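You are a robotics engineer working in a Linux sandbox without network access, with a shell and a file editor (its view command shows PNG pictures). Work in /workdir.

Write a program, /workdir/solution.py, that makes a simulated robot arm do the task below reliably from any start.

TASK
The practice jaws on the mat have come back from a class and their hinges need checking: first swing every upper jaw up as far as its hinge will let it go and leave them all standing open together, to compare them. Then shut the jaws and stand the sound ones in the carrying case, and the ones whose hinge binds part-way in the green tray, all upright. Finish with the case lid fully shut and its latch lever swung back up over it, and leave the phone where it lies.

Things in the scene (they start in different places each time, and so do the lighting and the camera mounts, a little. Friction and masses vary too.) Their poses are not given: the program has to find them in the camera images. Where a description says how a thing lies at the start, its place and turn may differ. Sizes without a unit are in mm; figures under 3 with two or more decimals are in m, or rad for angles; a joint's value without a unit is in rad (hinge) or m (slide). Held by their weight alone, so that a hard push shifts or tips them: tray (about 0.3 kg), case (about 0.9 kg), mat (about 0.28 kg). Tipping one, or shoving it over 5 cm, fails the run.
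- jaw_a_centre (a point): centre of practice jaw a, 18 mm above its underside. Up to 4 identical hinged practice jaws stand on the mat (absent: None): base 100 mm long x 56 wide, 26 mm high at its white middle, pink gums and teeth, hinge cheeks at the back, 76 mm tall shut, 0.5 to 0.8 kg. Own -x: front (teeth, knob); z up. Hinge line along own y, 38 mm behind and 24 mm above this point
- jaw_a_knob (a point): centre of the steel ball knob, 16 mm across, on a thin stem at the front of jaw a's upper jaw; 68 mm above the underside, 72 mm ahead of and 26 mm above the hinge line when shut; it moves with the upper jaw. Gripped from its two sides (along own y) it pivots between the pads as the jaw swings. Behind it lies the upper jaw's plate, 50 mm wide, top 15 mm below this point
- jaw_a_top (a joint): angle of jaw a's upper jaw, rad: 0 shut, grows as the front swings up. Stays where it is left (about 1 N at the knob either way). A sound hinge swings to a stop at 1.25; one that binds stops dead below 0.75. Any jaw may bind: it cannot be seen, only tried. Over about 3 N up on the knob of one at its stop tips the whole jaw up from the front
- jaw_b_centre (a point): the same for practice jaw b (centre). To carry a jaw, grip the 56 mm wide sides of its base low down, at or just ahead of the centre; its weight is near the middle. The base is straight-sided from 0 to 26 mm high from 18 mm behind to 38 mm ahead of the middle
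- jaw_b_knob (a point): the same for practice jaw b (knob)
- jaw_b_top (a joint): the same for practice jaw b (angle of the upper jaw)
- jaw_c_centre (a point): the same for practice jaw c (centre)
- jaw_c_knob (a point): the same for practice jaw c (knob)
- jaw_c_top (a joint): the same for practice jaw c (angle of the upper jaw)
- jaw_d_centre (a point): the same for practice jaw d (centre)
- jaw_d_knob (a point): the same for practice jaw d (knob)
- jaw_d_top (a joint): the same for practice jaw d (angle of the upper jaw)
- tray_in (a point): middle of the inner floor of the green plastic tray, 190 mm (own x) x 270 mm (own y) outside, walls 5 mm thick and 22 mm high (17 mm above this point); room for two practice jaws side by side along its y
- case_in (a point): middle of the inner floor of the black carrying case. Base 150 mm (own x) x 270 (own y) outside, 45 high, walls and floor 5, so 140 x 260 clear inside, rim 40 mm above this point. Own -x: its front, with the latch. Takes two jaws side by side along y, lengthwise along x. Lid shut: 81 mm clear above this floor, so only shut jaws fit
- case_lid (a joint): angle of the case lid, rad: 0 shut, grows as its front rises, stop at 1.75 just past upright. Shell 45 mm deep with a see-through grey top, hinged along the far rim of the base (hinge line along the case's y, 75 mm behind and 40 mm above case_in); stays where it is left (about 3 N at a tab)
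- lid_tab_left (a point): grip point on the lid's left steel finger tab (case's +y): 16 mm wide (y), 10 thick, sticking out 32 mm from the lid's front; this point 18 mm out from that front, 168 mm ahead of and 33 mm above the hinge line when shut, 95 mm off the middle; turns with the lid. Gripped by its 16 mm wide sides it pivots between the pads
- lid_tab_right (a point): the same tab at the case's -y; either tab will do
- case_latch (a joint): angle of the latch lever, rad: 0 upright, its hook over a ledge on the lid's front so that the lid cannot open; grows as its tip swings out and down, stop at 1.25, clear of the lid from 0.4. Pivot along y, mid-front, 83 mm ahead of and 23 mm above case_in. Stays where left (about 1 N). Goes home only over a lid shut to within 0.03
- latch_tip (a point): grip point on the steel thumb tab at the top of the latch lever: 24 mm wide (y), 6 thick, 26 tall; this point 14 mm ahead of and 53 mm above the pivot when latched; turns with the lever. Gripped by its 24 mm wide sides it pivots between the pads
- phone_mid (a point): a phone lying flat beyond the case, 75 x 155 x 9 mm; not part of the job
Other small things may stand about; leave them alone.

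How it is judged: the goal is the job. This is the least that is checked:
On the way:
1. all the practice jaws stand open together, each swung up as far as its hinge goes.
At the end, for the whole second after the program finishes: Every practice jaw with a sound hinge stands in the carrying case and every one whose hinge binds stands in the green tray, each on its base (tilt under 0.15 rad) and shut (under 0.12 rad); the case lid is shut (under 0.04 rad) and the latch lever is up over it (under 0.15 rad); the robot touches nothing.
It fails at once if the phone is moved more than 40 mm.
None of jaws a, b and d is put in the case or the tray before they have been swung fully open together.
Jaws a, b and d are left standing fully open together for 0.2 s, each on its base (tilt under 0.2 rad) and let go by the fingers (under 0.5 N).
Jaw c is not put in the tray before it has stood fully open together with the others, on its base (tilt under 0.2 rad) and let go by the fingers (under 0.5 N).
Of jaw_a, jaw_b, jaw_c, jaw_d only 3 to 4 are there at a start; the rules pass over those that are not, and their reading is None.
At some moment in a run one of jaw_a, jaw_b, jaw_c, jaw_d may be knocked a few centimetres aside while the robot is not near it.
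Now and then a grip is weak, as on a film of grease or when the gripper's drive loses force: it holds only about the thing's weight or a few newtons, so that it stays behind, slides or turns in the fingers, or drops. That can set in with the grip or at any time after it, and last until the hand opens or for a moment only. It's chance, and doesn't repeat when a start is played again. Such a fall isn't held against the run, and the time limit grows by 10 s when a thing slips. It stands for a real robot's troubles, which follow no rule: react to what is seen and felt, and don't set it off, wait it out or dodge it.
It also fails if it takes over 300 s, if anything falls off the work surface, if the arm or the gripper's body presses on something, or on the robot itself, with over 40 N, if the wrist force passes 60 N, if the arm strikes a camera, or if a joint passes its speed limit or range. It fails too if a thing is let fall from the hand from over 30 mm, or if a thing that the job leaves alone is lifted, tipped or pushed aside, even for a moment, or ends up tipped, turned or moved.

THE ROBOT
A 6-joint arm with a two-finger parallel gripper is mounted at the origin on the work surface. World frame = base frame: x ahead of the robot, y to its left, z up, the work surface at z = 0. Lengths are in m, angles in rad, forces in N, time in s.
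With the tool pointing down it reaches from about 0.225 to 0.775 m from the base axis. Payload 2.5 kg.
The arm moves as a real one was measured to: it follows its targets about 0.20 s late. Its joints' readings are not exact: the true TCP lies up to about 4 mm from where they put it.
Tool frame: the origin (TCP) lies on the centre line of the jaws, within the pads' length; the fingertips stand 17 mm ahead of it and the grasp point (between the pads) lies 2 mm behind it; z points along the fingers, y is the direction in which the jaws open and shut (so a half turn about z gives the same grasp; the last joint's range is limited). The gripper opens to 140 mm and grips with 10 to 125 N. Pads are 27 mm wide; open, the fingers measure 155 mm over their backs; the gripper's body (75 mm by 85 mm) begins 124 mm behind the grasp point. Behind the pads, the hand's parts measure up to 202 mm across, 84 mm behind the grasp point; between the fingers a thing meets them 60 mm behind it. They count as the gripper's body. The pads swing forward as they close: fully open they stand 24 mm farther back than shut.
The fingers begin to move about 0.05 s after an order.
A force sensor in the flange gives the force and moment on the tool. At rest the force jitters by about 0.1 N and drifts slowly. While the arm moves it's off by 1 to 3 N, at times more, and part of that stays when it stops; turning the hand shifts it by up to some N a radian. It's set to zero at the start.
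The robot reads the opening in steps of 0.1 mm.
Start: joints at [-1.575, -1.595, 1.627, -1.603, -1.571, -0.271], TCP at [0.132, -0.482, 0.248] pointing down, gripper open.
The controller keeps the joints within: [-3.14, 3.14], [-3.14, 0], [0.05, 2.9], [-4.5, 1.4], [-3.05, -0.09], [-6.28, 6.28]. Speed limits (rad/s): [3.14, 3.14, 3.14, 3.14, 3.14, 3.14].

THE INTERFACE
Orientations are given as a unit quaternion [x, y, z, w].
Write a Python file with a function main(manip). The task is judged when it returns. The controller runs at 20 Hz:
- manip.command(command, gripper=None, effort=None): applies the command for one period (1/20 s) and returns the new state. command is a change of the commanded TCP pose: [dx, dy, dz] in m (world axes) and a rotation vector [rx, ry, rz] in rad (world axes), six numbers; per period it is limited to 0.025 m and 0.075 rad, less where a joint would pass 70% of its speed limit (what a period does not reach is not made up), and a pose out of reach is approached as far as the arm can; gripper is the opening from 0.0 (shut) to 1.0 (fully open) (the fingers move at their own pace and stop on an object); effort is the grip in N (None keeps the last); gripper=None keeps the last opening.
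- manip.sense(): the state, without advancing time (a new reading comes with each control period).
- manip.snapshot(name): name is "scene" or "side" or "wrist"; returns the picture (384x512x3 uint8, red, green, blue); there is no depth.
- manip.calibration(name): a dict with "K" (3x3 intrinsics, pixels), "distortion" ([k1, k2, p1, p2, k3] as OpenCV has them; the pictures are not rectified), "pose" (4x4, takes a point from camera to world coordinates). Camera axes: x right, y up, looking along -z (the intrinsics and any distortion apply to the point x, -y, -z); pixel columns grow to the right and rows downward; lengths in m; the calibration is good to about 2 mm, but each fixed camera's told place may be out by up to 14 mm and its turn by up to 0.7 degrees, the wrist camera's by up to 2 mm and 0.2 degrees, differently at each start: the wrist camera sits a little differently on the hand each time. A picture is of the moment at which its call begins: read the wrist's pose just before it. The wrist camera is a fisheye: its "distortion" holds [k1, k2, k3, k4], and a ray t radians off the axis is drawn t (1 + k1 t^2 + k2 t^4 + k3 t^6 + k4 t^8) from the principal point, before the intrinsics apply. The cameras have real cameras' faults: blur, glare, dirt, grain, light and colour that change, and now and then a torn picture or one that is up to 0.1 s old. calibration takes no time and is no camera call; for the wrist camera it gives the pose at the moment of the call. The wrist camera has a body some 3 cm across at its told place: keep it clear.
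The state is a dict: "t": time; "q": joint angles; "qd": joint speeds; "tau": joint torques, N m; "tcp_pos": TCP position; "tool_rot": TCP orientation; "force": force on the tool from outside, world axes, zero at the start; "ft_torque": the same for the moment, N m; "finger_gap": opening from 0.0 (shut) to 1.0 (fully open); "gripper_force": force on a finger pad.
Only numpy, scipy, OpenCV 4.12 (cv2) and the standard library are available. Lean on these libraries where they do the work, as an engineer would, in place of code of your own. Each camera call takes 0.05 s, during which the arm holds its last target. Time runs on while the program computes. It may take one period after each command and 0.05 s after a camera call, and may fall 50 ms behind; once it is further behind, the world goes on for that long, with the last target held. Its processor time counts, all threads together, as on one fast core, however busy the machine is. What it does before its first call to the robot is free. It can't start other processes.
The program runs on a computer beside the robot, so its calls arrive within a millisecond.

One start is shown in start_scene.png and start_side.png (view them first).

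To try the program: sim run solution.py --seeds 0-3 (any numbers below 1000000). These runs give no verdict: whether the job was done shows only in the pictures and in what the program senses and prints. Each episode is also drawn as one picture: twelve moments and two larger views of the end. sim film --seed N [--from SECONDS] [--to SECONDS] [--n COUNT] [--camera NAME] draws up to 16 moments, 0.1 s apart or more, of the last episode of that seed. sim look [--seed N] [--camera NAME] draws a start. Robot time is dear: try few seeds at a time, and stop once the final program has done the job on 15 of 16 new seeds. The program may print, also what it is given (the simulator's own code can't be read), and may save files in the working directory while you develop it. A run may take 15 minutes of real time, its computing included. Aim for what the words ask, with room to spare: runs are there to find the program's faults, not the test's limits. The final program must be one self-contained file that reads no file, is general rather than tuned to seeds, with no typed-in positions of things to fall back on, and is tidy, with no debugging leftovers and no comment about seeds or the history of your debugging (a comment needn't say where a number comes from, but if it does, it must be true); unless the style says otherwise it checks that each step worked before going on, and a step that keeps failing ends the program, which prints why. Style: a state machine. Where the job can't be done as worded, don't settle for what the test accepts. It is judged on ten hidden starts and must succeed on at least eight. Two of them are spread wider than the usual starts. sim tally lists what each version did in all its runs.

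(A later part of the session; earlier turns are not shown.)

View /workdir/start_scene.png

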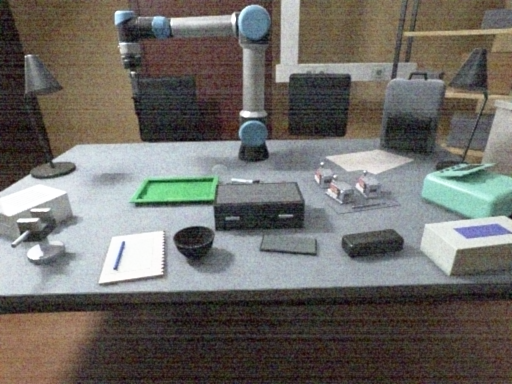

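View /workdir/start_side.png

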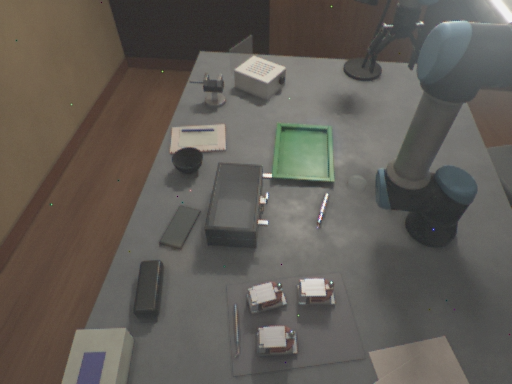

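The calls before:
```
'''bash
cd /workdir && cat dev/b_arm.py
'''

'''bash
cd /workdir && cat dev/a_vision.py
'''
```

```text


# ---------------------------------------------------------------------------------------------
# Arm
# ---------------------------------------------------------------------------------------------

PERIOD = 0.05
FULL_GAP = 0.14
RADII = 0.27, 0.75    # the ring round the base within which the hand takes views
PIVOT_GRIP, LANDING_GRIP, CARRY_GRIP = 10.0, 13.0, 25.0
JAW_HEEL = np.array([0.05, 0.0, 0.0])
BINDING_STOP, SOUND_STOP = 0.75, 1.25    # a hinge that binds stops below the first


class Setback(Exception):
    """A step did not work. The state machine tries it again, or goes back to the state `then`."""

    def __init__(self, reason, then=None):
        super().__init__(reason)
        self.then = then


class Slipped(Setback):
    """The fingers have lost their hold on a jaw's base."""


def tips_ahead(gap):
    """How far the fingertips stand below the TCP; the pads swing back as they open."""
    return 0.017 - 0.024 * (gap / FULL_GAP) ** 2.3


def finger_thickness(height):
    """How far the hand stands out from a pad's face, at a height above the fingertips."""
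    return np.interp(height / MM, (0, 30, 33, 60, 76, 100), (8, 8, 11, 14, 31, 35)) * MM


class Arm:
    """Moves the hand, always pointing down. At a thing's yaw, the fingers shut along the thing's y
    and the camera is on the side of its front."""

    def __init__(self, manip):
        self.manip = manip
        self.state = manip.sense()
        self.target, self.yaw = self.position, self._sensed_yaw()
        self.holding = None    # while a jaw is held: the gap below which it has slipped
        camera = np.asarray(manip.calibration("wrist")["pose"])[:3, 3]
        self.camera_offset = (camera - self.position) @ turn(Z, self.yaw)

    position = property(lambda self: np.array(self.state["tcp_pos"], float))
    force = property(lambda self: np.array(self.state["force"], float))
    gap = property(lambda self: self.state["finger_gap"] * FULL_GAP)
    grip = property(lambda self: self.state["gripper_force"])
    time = property(lambda self: self.state["t"])

    def _sensed_yaw(self):
        back = Rotation.from_quat(self.state["tool_rot"]).apply([-1.0, 0, 0])
        return float(np.arctan2(back[Y], back[X]))

    def step(self, target=None, yaw=None, gap=None, effort=None):
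        target = self.target if target is None else np.array(target, float)
        yaw = self.yaw if yaw is None else yaw
        opening = None if gap is None else min(gap / FULL_GAP, 1.0)
        self.state = self.manip.command([*(target - self.target), 0.0, 0.0, yaw - self.yaw], opening, effort)
        self.target, self.yaw = target, yaw
        if self.holding and self.gap < self.holding:
            raise Slipped("the jaw slipped in the fingers")

    def rest(self, periods=4):
        """Stand still; return the mean force over the last three periods."""
        forces = []
        for _ in range(periods):
            self.step()
            forces.append(self.force)
        return np.mean(forces[-3:], axis=0)

    def fingers(self, gap, effort=None):
        """Open or shut the fingers and wait until they have stopped."""
        self.step(gap=gap, effort=effort)
        self.step()
        for _ in range(20):
            before = self.gap
            self.step()
            if abs(self.gap - before) < 0.3 * MM:
                break

    def recoil(self, direction):
        """Cancel what is left of a motion that has met something. The arm lags behind its targets,
        so the target is thrown back beyond the hand for a moment."""
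        here, lead = self.position, (self.target - self.position) @ direction
        for back in (lead, lead, lead, 0.0):
            self.step(self.target + np.clip(here - back * direction - self.target, -0.014, 0.014))
        for _ in range(4):
            self.step(self.target + np.clip(here - self.target, -0.014, 0.014))

    def glide(self, goal, yaw=None, speed=0.4, gap=None, limit=25.0):
        """Move the target along a straight line, easing in and out."""
        start, start_yaw, tare = self.target, self.yaw, self.force
        path = np.asarray(goal, float) - start
        bearing = np.arctan2(goal[Y], goal[X])
        swivel = 0.0 if yaw is None else bearing + wrap(yaw - bearing) - start_yaw
        length = np.linalg.norm(path)
        ease = 0.7 if self.holding else 2.5    # greatest acceleration
        duration = max(1.5 * length / speed, 1.5 * abs(swivel) / 1.2, np.sqrt(6 * length / ease))
        for u in np.linspace(0, 1, int(duration / PERIOD) + 2)[1:]:
            u = u * u * (3 - 2 * u)
            self.step(start + u * path, start_yaw + u * swivel, gap)
            if np.linalg.norm(self.force - tare) > limit:
                self.recoil(path / (length + 1e-9))
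                raise Setback("the hand met something on its way")

    def settle(self):
        """Wait for the arm to arrive, and make up whatever the controller left out of the motion."""
        for _ in range(3):
            for _ in range(20):
                before = self.position
                self.step()
                if np.linalg.norm(self.position - before) < 0.15 * MM and np.abs(self.state["qd"]).max() < 0.015:
                    break
            goal, yaw, twist = self.target, self.yaw, wrap(self._sensed_yaw() - self.yaw)
            if np.linalg.norm(self.position - goal) < 2 * MM and abs(twist) < 0.02:
                return
            self.target, self.yaw = self.position, yaw + twist
            self.glide(goal, yaw, speed=0.1)
        raise Setback("the arm cannot reach its target")

    def rise(self, z, speed=0.4):
        if z > self.target[Z] + MM:
            self.glide(np.r_[self.target[:2], z], speed=speed)

    def lower(self, z, speed, limit, tare):
        """Go down at a steady speed; return True if something bore up by `limit` before `z`."""
        for _ in range(int((self.target[Z] - z) / (speed * PERIOD)) + 7):
            self.step(np.r_[self.target[:2], max(z, self.target[Z] - speed * PERIOD)])
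            if self.force[Z] - tare[Z] > limit:
                self.recoil(-UP)
                return True
        return False

    def view(self):
        """The median of three pictures, which removes grain and a torn picture."""
        calibration, state = self.manip.calibration("wrist"), self.manip.sense()
        a, b, c = (np.asarray(self.manip.snapshot("wrist")) for _ in range(3))
        return View(np.maximum(np.minimum(a, b), np.minimum(np.maximum(a, b), c)), calibration, state)


class Swing:
    """Grips a hinge's handle, which is between the fingers, and leads it round the hinge while
    giving way to forces across its path."""
    GIVE = 0.04 * MM    # per newton and period

    def __init__(self, arm, hinge, pose):
        self.arm, self.hinge, self.rot = arm, hinge, attitude(pose)
        self.aim = self.angle = pose[hinge.index]
        self.centre = arm.target - self.rot @ hinge.lever(self.aim)
        self.force, self.resistance = np.zeros(3), 0.0    # the latter against opening
        self.tare = arm.rest(3)
        arm.fingers(0.0, PIVOT_GRIP)
        if abs(arm.gap - hinge.width) > 5 * MM:
            raise Setback("the fingers missed the handle")
        self.wait(4)

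    def tick(self, change=0.0):
        side = self.rot[:, Y]
        outward = self.rot @ self.hinge.lever(self.aim)
        radius = np.linalg.norm(outward)
        outward /= radius
        lag = (self.arm.position - self.centre) @ np.cross(side, outward) * self.hinge.sense / radius
        self.angle = self.aim + lag
        outward = self.rot @ self.hinge.lever(self.angle) / radius
        self.force = self.arm.force - self.tare
        self.resistance = -self.force @ np.cross(side, outward) * self.hinge.sense
        for direction in (side, outward):
            push = self.force @ direction
            self.centre += direction * self.GIVE * np.clip(push - np.clip(push, -0.5, 0.5), -7, 7)
        self.aim += change
        self.arm.step(self.centre + self.rot @ self.hinge.lever(self.aim))
        if self.arm.gap < self.hinge.width - 7 * MM:
            raise Setback("the handle slipped out of the fingers")

    def wait(self, periods):
        """Stay; return the mean resistance over the last three periods."""
        felt = []
        for _ in range(periods):
            self.tick()
            felt.append(self.resistance)
        return np.mean(felt[-3:])

    def to(self, goal, rate, limit=np.inf):
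        """Swing towards an angle; return True if a force of `limit` blocked the way."""
        way = np.sign(goal - self.aim)
        while abs(goal - self.aim) > 1e-6:
            self.tick(np.clip(goal - self.aim, -rate * PERIOD, rate * PERIOD))
            if way * self.resistance > limit:
                self.aim = self.angle
                return True
        return False

    def until(self, test, goal, rate):
        """Swing towards an angle until a test holds twice running; return the angle at which it
        began to, or None."""
        first = None
        while abs(goal - self.aim) > 1e-6:
            self.tick(np.clip(goal - self.aim, -rate * PERIOD, rate * PERIOD))
            passed = test()
            if passed and first is not None:
                return first
            first = self.angle if passed else None
        return None

    def shut(self, rate, limit):
        """Swing the hinge shut and press it home; return True if it was felt to stop."""
        radius = np.linalg.norm(self.hinge.lever(0.0))
        near = 0.006 / radius
        stopped = self.aim > near and self.to(near, rate, limit + 3)
        stopped = stopped or self.to(-0.022 / radius, 0.014 / radius, limit)
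        self.wait(3)
        return stopped

    def to_stop(self):
        """Open a jaw as far as it goes and return the angle at which a stop was felt, or None.

        At a stop the whole jaw starts to tip about its heel, which is felt as a small step in the
        force. The hand then goes back until the jaw has landed and creeps up to the stop again: that
        proves it, and leaves the jaw barely tipped (a hard landing would jolt it a little shut).
        Past the angles at which a hinge can bind the hand goes back even if no step was felt: a
        free hinge then pushes back at once, a tipped jaw does not."""
        felt = []

        def usual():
            if self.angle < 0.3 or len(felt) < 12:    # the friction in the pads is still building up
                return 2.2
            return np.clip(np.median(felt[8:-2][-14:]), 1.3, 2.6)

        def stepped():
            felt.append(self.resistance)
            return self.resistance > usual() + 1.0

        def landed():
            lever = self.rot @ (self.hinge.pivot + self.hinge.lever(self.angle) - JAW_HEEL)
            return -self.force @ np.cross(self.rot[:, Y], lever) / np.linalg.norm(lever) < usual() - 1.0

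        def creep(goal):
            found = self.until(lambda: self.resistance > usual() + 0.8, goal, 0.1)
            return found if self.wait(5) > usual() + 0.5 else None

        while self.aim < BINDING_STOP + 0.15:
            step = self.until(stepped, BINDING_STOP + 0.18, 0.4)
            if self.wait(5) < 2.7 and step is not None and self.aim < BINDING_STOP + 0.15:
                continue
            farthest = self.angle
            landing = self.until(landed, max(farthest - 0.6, 0.0), 0.25)
            if landing is None:
                return None
            tipped = farthest - landing > 0.1
            if step is not None or tipped:
                self.to(landing + 0.02, 0.3)
                if creep(landing + 0.11) is not None:
                    return landing if step is None else min(step, landing)
                if tipped:
                    return None
            self.to(max(farthest + 0.03, self.aim), 0.4)
        self.until(stepped, SOUND_STOP - 0.03, 0.45)
        self.to(max(SOUND_STOP - 0.03, self.aim), 0.3)
        return creep(SOUND_STOP + 0.11)

    def release(self):
        self.arm.fingers(self.hinge.width + 0.022)
```

```text
"""Check the practice jaws' hinges, sort the jaws into the case and the tray, and latch the case.

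The file has four parts: solid models of the things, vision (the models are matched to pictures
from the wrist camera), the arm's motions, and the state machine that does the job.
Lengths are in metres, except in the models' tables, which are in millimetres.
"""
import itertools
from collections import Counter
from contextlib import suppress
from dataclasses import dataclass

import cv2
import numpy as np
from scipy.ndimage import maximum_filter
from scipy.optimize import least_squares
from scipy.spatial import ConvexHull
from scipy.spatial.transform import Rotation

cv2.setNumThreads(1)

MM = 1e-3
UP = np.array([0.0, 0.0, 1.0])

# A pose is a vector: where the middle of the underside is, how it is turned, its hinges' angles.
X, Y, Z, YAW, PITCH, ROLL, TOP, LATCH = range(8)


def make_pose(x, y, z=0.0, yaw=0.0):
    return np.array([x, y, z, yaw, 0.0, 0.0, 0.0, 0.0])


def changed(pose, values):
    """A copy of the pose with the entries {index: value} replaced."""
    pose = pose.copy()
    pose[list(values)] = list(values.values())
    return pose


def turn(axis, angle):
    return cv2.Rodrigues(np.eye(3)[axis] * angle)[0]


def attitude(pose):
    return turn(Z, pose[YAW]) @ turn(Y, pose[PITCH]) @ turn(X, pose[ROLL])


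def to_world(pose, local):
    return np.asarray(local) @ attitude(pose).T + pose[:3]


def to_local(pose, world):
    return (np.asarray(world) - pose[:3]) @ attitude(pose)


def wrap(angle, period=2 * np.pi):
    return (angle + period / 2) % period - period / 2


def distance(a, b):
    """Distance in the horizontal plane."""
    return float(np.hypot(a[X] - b[X], a[Y] - b[Y]))


# ---------------------------------------------------------------------------------------------
# Models
# ---------------------------------------------------------------------------------------------

@dataclass(frozen=True)
class Hinge:
    """A hinge along a thing's own y, and the point by which it is worked (as they lie when shut)."""
    index: int
    pivot: tuple
    handle: tuple
    sense: int
    width: float     # of the handle

    def rotation(self, angle):
        return turn(Y, self.sense * angle)

    def lever(self, angle):
        return self.rotation(angle) @ np.subtract(self.handle, self.pivot)

    def handle_at(self, pose):
        return to_world(pose, self.pivot + self.lever(pose[self.index]))

    def motion(self, angle):
        """Rotation and shift of the parts that it carries."""
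        swing = self.rotation(angle)
        return swing, self.pivot - swing @ self.pivot


class Ball(Hinge):
    """Carries a disc along with the handle but keeps it level, as the outline of a ball stays."""

    def motion(self, angle):
        return np.eye(3), self.lever(angle) - self.lever(0.0)


JAW_HINGE = Hinge(TOP, (0.038, 0, 0.042), (-0.034, 0, 0.068), 1, 0.016)
LID_HINGES = [Hinge(TOP, (0.075, y, 0.045), (-0.096, y, 0.077), 1, 0.016) for y in (-0.095, 0.095)]
LATCH_HINGE = Hinge(LATCH, (-0.083, 0, 0.028), (-0.100, 0, 0.081), -1, 0.024)


class Part:
    """A convex prism. `red` is +1 if it is pink, -1 if green. `edges` names those that show in
    pictures: t(op), b(ottom), u(pright)."""

    def __init__(self, outline, z0, z1, hinge=None, red=0, edges="t", spacing=3.0):
        self.hinge, self.red = hinge, red
        low, high = (np.c_[outline, np.full(len(outline), z)] * MM for z in (z0, z1))
        self.corners = np.r_[low, high]
        self.faces = np.unique(ConvexHull(self.corners).equations.round(6), axis=0)
        lines = {"t": (high, np.roll(high, -1, 0)), "b": (low, np.roll(low, -1, 0)), "u": (low, high)}
        points, along = [], []
        for kind in edges:
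            for a, b in zip(*lines[kind]):
                length = np.linalg.norm(b - a)
                count = max(1, round(length / (spacing * MM)))
                points += [a + (b - a) * (i + 0.5) / count for i in range(count)]
                along += [(b - a) / length] * count
        self.points, self.along = np.reshape(points, (-1, 3)), np.reshape(along, (-1, 3))


def box(x0, x1, half_y, y=0.0):
    return np.array([[x0, y - half_y], [x1, y - half_y], [x1, y + half_y], [x0, y + half_y]])


def arch(front, half_y, back=19.0, middle=-4.5):
    t = np.linspace(-np.pi / 2, np.pi / 2, 15)
    curve = np.c_[middle + (front - middle) * np.cos(t), half_y * np.sin(t)]
    return np.r_[[[back, -half_y]], curve, [[back, half_y]]]


def disc(x, radius):
    t = np.linspace(0, 2 * np.pi, 16, endpoint=False)
    return np.c_[x + radius * np.cos(t), radius * np.sin(t)]


class Model:
    """A thing made of parts, listed in the order in which they cover each other from above."""

    def __init__(self, parts, radius):
        self.parts, self.radius = parts, radius
        self.reds = min(0, *(p.red for p in parts)), max(0, *(p.red for p in parts))
        self.rounded = np.array([p.red > 0 for p in parts for _ in p.points])
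        self.points = np.vstack([p.points for p in parts])
        self.along = np.vstack([p.along for p in parts])
        owner = [p.hinge for p in parts for _ in p.points]
        self.links = {h: np.array([o == h for o in owner]) for h in {p.hinge for p in parts}}

    def frames(self, pose):
        """Rotation and shift that take each link from the model to the world."""
        rot = attitude(pose)
        frames = {None: (rot, pose[:3])}
        for hinge in self.links.keys() - {None}:
            swing, shift = hinge.motion(pose[hinge.index])
            frames[hinge] = rot @ swing, pose[:3] + rot @ shift
        return frames

    def place(self, pose, points):
        placed = np.empty_like(points)
        for hinge, (rot, shift) in self.frames(pose).items():
            placed[self.links[hinge]] = points[self.links[hinge]] @ rot.T + shift
        return placed

    def edges(self, pose, view):
        """Which edge points the view shows and, for these, their pixels, their unit normals and
        the sign of the change in redness along the normal."""
        world = self.place(pose, self.points)
        pixels = view.project(world)
        along = view.project(self.place(pose, self.points + self.along * MM)) - pixels
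        length = np.linalg.norm(along, axis=1)
        shown = view.is_clear(pixels) & (length > 0.3 * np.median(length))
        frames = self.frames(pose)
        for part in self.parts:
            rot, shift = frames[part.hinge]
            normals = part.faces[:, :3] @ rot.T
            offsets = part.faces[:, 3] - normals @ shift + 0.04 * MM
            start = normals @ world.T + offsets[:, None]
            end = (normals @ view.eye + offsets)[:, None]
            cut = start / (start - end + 1e-12)
            enter = np.where(start > end, cut, 0.0).max(0).clip(0)
            leave = np.where(start <= end, cut, 1.0).min(0)
            shown &= enter >= leave
        normals = along[:, ::-1] * [1, -1] / (length[:, None] + 1e-9)
        change = np.zeros(len(pixels))
        if any(self.reds):
            zoom, corner = 4, pixels.min(0) - 2
            canvas = self.paint(pose, view, corner, int(np.ptp(pixels, axis=0).max()) + 5, zoom)
            for way in (-1, 1):
                cells = np.round((pixels + 0.5 * way * normals - corner) * zoom).astype(int)
                change += way * canvas[cells[:, 1], cells[:, 0]]
            shown &= ~self.rounded | (change != 0)    # of the gums only the outline shows
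        return shown, pixels[shown], normals[shown], change[shown]

    def paint(self, pose, view, corner, size, zoom=1):
        """The redness that the thing would give a square of the view."""
        canvas = np.zeros((size * zoom, size * zoom), np.float32)
        frames = self.frames(pose)
        for part in self.parts:
            rot, shift = frames[part.hinge]
            pixels = view.project(part.corners @ rot.T + shift) - corner
            hull = cv2.convexHull(np.round(pixels * zoom * 16).astype(np.int32))
            cv2.fillConvexPoly(canvas, hull, part.red, shift=4)
        return canvas


JAW = Model([
    Part(box(-50, 50, 27), 0, 7),                                          # foot
    Part(box(-38, 18, 28), 7, 18),                                         # white middle
    Part(box(35, 45, 3, -23), 7, 47),                                      # hinge cheeks
    Part(box(35, 45, 3, 23), 7, 47),
    Part(arch(-41, 29.5), 22, 28, red=1, edges="tb"),                      # lower gum
    Part(arch(-36, 24), 26.9, 27, edges=""),                               # its teeth
    Part(arch(-29, 16.5), 26.9, 27, red=1, edges=""),
    Part(arch(-24, 11), 26.9, 27, edges=""),
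    Part(arch(-41.5, 29.5), 38.5, 44, JAW_HINGE, red=1, edges="tb"),       # upper gum
    Part(box(-19.5, 34, 25), 47, 53, JAW_HINGE, edges="tb"),               # plate
    Part(box(34, 44, 18), 50, 52, JAW_HINGE, edges=""),
    Part(box(-41.5, -19.5, 8), 47, 53, JAW_HINGE, edges="tb"),             # tongue
    Part(disc(-34, 8), 67.9, 68, Ball(**vars(JAW_HINGE))),                 # knob
], radius=0.08)

JAW_FROM_SIDE = Model([
    Part(box(-50, 50, 27), 0, 9, edges="tbu", spacing=4),
    Part(box(-38, 18, 28), 9, 24, edges="u", spacing=1.5),
    Part(box(28, 44, 26), 9, 48, edges="u", spacing=1.5),
    Part(arch(-41, 29.5), 24, 30, red=1, edges="tb"),
    Part(arch(-41.5, 29.5), 38.5, 47.5, JAW_HINGE, red=1, edges="tb"),
    Part(box(-19.5, 34, 25), 48, 53, JAW_HINGE),
    Part(box(-41, -27, 0.1), 61, 75, JAW_HINGE, edges="tbu", spacing=1.5),
], radius=0.1)

TRAY = Model([
    Part(box(-108, 108, 148), 20, 22, red=-1, spacing=6),    # the lip round its walls
], radius=0.19)

_LID = [
    Part(box(-107, -75, 8, -95), 73, 83, LID_HINGES[0], edges="tu"),
    Part(box(-107, -75, 8, 95), 73, 83, LID_HINGES[0], edges="tu"),
    Part(box(-66.5, 66.5, 126.5), 89.9, 90.05, LID_HINGES[0], spacing=8),
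]
LID_TOP = Model([Part(box(-75, 75, 135), 89, 90, spacing=8)] + _LID, radius=0.18)
CASE = Model([
    Part(box(-75, 75, 135), 0, 45, spacing=8),
    Part(box(-75, 75, 135), 45, 90, LID_HINGES[0], edges="tbu", spacing=8),
    Part(box(-86, -80, 12), 28, 68, LATCH_HINGE, edges="u"),
    Part(box(-100, -94, 12), 68, 94, LATCH_HINGE, edges="tu", spacing=2),
] + _LID, radius=0.22)


# ---------------------------------------------------------------------------------------------
# Vision
# ---------------------------------------------------------------------------------------------

class View:
    """A wrist picture redrawn as a pinhole camera looking straight down from the same place would
    see it: rows run along the world's x and columns along its y."""
    FOCAL, SIZE = 250.0, 560
    EDGE = 0.035    # a change per pixel, as a share of the brightness, that counts as half an edge

    def __init__(self, picture, calibration, state):
        camera = np.asarray(calibration["pose"])
        self.eye, self.centre = camera[:3, 3], (self.SIZE - 1) / 2
        downward = np.array([[0.0, 1, 0], [1, 0, 0], [0, 0, -1]]) @ camera[:3, :3] @ np.diag([1, -1, -1])
        pinhole = np.array([[self.FOCAL, 0, self.centre], [0, self.FOCAL, self.centre], [0, 0, 1]])
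        maps = cv2.fisheye.initUndistortRectifyMap(
            np.asarray(calibration["K"], float), np.asarray(calibration["distortion"], float),
            downward, pinhole, (self.SIZE, self.SIZE), cv2.CV_32FC1)
        rgb = cv2.remap(picture.astype(np.float32), *maps, cv2.INTER_CUBIC)
        self.clear = self._unobstructed(state) & (maps[1] > 1)

        grey = np.median(rgb[::4, ::4][self.clear[::4, ::4]], axis=0)    # most of it is grey table
        rgb = cv2.GaussianBlur(rgb / grey, (0, 0), 0.7).clip(0)
        red, green, blue = cv2.split(rgb)
        total = red + green + blue + 0.45
        self.red = (red - green) / total * self.clear
        self.green = (green - np.maximum(red, blue)) / total * self.clear
        light = cv2.blur(cv2.blur(total, (15, 15)), (15, 15))
        self.layers = cv2.merge([total / light, 2.5 * (red - green) / light])
        self._features = None

    def _unobstructed(self, state):
        """The pixels that lie ahead of the hand or between its fingers."""
        inner = max(state["finger_gap"] * 0.07 - 0.012, 0.0)
        hand = [(0.019, -0.6), (0.019, -inner), (-0.03, -inner), (-0.03, inner), (0.019, inner),
                (0.019, 0.6), (-0.6, 0.6), (-0.6, -0.6)]
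        world = Rotation.from_quat(state["tool_rot"]).apply(np.c_[hand, np.zeros(len(hand))])
        mask = np.ones((self.SIZE, self.SIZE), np.uint8)
        cv2.fillPoly(mask, [np.round(self.project(world + state["tcp_pos"])).astype(np.int32)], 0)
        return mask > 0

    def scale(self, z):
        """Pixels per metre at a height."""
        return self.FOCAL / (self.eye[Z] - z)

    def project(self, world):
        return (world[..., 1::-1] - self.eye[1::-1]) * self.scale(world[..., 2:3]) + self.centre

    def ground(self, pixel, z):
        """The x, y of a pixel at a height."""
        return (np.asarray(pixel)[::-1] - self.centre) / self.scale(z) + self.eye[:2]

    def is_clear(self, pixels):
        cells = np.round(pixels).astype(int)
        inside = ((cells >= 0) & (cells < self.SIZE)).all(1)
        cells = cells.clip(0, self.SIZE - 1)
        return inside & self.clear[cells[:, 1], cells[:, 0]]

    @property
    def features(self):
        """Edge direction (cosine and sine of twice its angle) and redness, each within -1 to 1."""
        if self._features is None:
            gx, gy = (cv2.Scharr(self.layers, cv2.CV_32F, *d, scale=1 / 32) for d in ((1, 0), (0, 1)))
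            xx, yy, xy = (p[..., 0] + p[..., 1] for p in (gx * gx, gy * gy, gx * gy))
            weight = self.clear / (xx + yy + self.EDGE ** 2)
            self._features = cv2.merge([(xx - yy) * weight, 2 * xy * weight, np.tanh(self.red / 0.12)])
        return self._features

    def window(self, corner, size, reds):
        """A square of the features, with the redness kept within a range."""
        shift = np.float32([[1, 0, -corner[0]], [0, 1, -corner[1]]])
        window = cv2.warpAffine(self.features, shift, (size, size), flags=cv2.INTER_NEAREST)
        window[..., 2] = window[..., 2].clip(*reds)
        return window

    def edge_strength(self, pixels, normals, change, offsets):
        """How much of an edge there is at the offsets along each normal, from 0 to 1."""
        steps = np.r_[offsets - 0.6, offsets + 0.6]
        line = pixels[:, None] + steps[None, :, None] * normals[:, None]
        sideways = normals[:, None, ::-1] * [1, -1]
        values = sum(cv2.remap(self.layers, (line + s * sideways).astype(np.float32), None, cv2.INTER_LINEAR)
                     for s in (-1.2, 0.0, 1.2)) / 3
        slopes = (values[:, len(offsets):] - values[:, :len(offsets)]) / 1.2
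        slope = np.where(change[:, None] == 0, np.linalg.norm(slopes, axis=2),
                         (change[:, None] * slopes[..., 1]).clip(0))
        return slope / (slope + self.EDGE)

    def blobs(self, mask, spread, z, least):
        """The x, y of the places where the mask, smoothed over `spread`, peaks above `least`."""
        step = 4
        sigma = spread * self.scale(z) / step
        small = cv2.resize(mask.astype(np.float32), None, fx=1 / step, fy=1 / step, interpolation=cv2.INTER_AREA)
        smooth = cv2.GaussianBlur(small, (0, 0), sigma)
        peaks = np.argwhere((smooth == maximum_filter(smooth, int(3 * sigma) | 1)) & (smooth > least))
        peaks = sorted(peaks, key=lambda peak: -smooth[tuple(peak)])
        return [self.ground((peak[::-1] + 0.5) * step - 0.5, z) for peak in peaks]


def search(model, view, guesses, reach, height, keep=3, shrink=2):
    """Slide each guessed pose up to `reach` over the view; return the `keep` that match best.
    `height` is that of the thing's most telling edges above its underside."""
    z = guesses[0][Z] + height
    half = shrink * int(model.radius * view.scale(z) / shrink + 3)
    slack = shrink * int(reach * view.scale(z) / shrink + 1)
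    corner = np.round(view.project(np.r_[guesses[0][:2], z])).astype(int) - half

    def reduced(image):
        return cv2.resize(image, None, fx=1 / shrink, fy=1 / shrink, interpolation=cv2.INTER_AREA)

    scene = reduced(view.window(corner - slack, 2 * (half + slack), model.reds))
    found = []
    for guess in guesses:
        _, pixels, normals, _ = model.edges(guess, view)
        cells = np.round(pixels - corner).astype(int).clip(0, 2 * half - 1)
        nx, ny = normals.T
        template = np.zeros((2 * half, 2 * half, 3), np.float32)
        template[cells[:, 1], cells[:, 0], :2] = np.c_[nx * nx - ny * ny, 2 * nx * ny] / max(len(nx), 1)
        colour = model.paint(guess, view, corner, 2 * half)
        colour -= colour.mean()
        template[..., 2] = 2 * colour / (np.linalg.norm(colour) * 2 * half + 1e-6)
        template = reduced(cv2.GaussianBlur(template, (0, 0), 0.5 * shrink))
        _, score, _, place = cv2.minMaxLoc(cv2.matchTemplate(scene, template, cv2.TM_CCORR))
        pose = guess.copy()
        pose[:2] += (np.array(place[::-1]) * shrink - slack) / view.scale(z)
        found.append((score, pose))
    return [pose for _, pose in sorted(found, key=lambda f: -f[0])[:keep]]


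def fit(model, view, pose, free, reaches=(4, 3, 2, 1.5)):
    """Pull the model's edges on to the view's. `free` is {pose index: how far it may be out}."""
    index, spread = list(free), np.array(list(free.values()))
    start, pose = pose[index], pose.copy()
    for reach in reaches:
        shown, pixels, normals, change = model.edges(pose, view)
        if shown.sum() < 20:
            break
        offsets = np.arange(-reach - 0.5, reach + 0.51, 0.25)
        strength = view.edge_strength(pixels, normals, change, offsets)
        middle = strength[:, 1:-1]
        peaks = middle * (middle >= strength[:, :-2]) * (middle > strength[:, 2:])
        best = np.argmax(peaks * np.exp(-0.5 * (offsets[1:-1] / reach) ** 2), axis=1)
        weight, miss = peaks[np.arange(len(best)), best] ** 2, offsets[1:-1][best]
        slopes = np.empty((len(best), len(index)))
        for column, (i, size) in enumerate(free.items()):
            moved = view.project(model.place(changed(pose, {i: pose[i] + 0.01 * size}), model.points))
            slopes[:, column] = ((moved[shown] - pixels) * normals).sum(1) / 0.01
        matrix = np.r_[slopes * weight[:, None], np.eye(len(index))]
        target = np.r_[miss * weight, (start - pose[index]) / spread]
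        step = least_squares(lambda d: matrix @ d - target, np.zeros(len(index)), lambda d: matrix,
                             loss="soft_l1", f_scale=0.1 * reach, x_scale="jac", max_nfev=8).x
        pose[index] += step * spread
    return pose


def agreement(model, view, pose):
    """How well the view bears a pose out, from 0 to 1: by its edges and, if it has any, its colour."""
    shown, pixels, normals, change = model.edges(pose, view)
    if shown.sum() < 20:
        return 0.0
    score = view.edge_strength(pixels, normals, change, np.array([-0.3, 0.3])).max(1).mean()
    if any(model.reds):
        corner = np.floor(pixels.min(0)).astype(int) - 3
        size = int(np.ptp(pixels, axis=0).max()) + 7
        cells = np.stack(np.meshgrid(np.arange(size), np.arange(size)), -1).reshape(-1, 2) + corner
        expected = cv2.GaussianBlur(model.paint(pose, view, corner, size), (0, 0), 1).ravel() * view.is_clear(cells)
        seen = view.window(corner, size, model.reds)[..., 2].ravel()
        likeness = np.corrcoef(expected, seen)[0, 1] if expected.std() * seen.std() > 0 else 0.0
        score = np.sqrt(score * max(likeness, 0.0))
    return float(score)


def locate(model, view, guesses, reach, height, free, keep=3, shrink=2):
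    """The best pose near the guesses, and its agreement with the view."""
    poses = [fit(model, view, p, free) for p in search(model, view, guesses, reach, height, keep, shrink)]
    return max(((p, agreement(model, view, p)) for p in poses), key=lambda found: found[1])


def variants(pose, choices):
    """The pose with every combination of {index: values}."""
    return [changed(pose, dict(zip(choices, values))) for values in itertools.product(*choices.values())]
```

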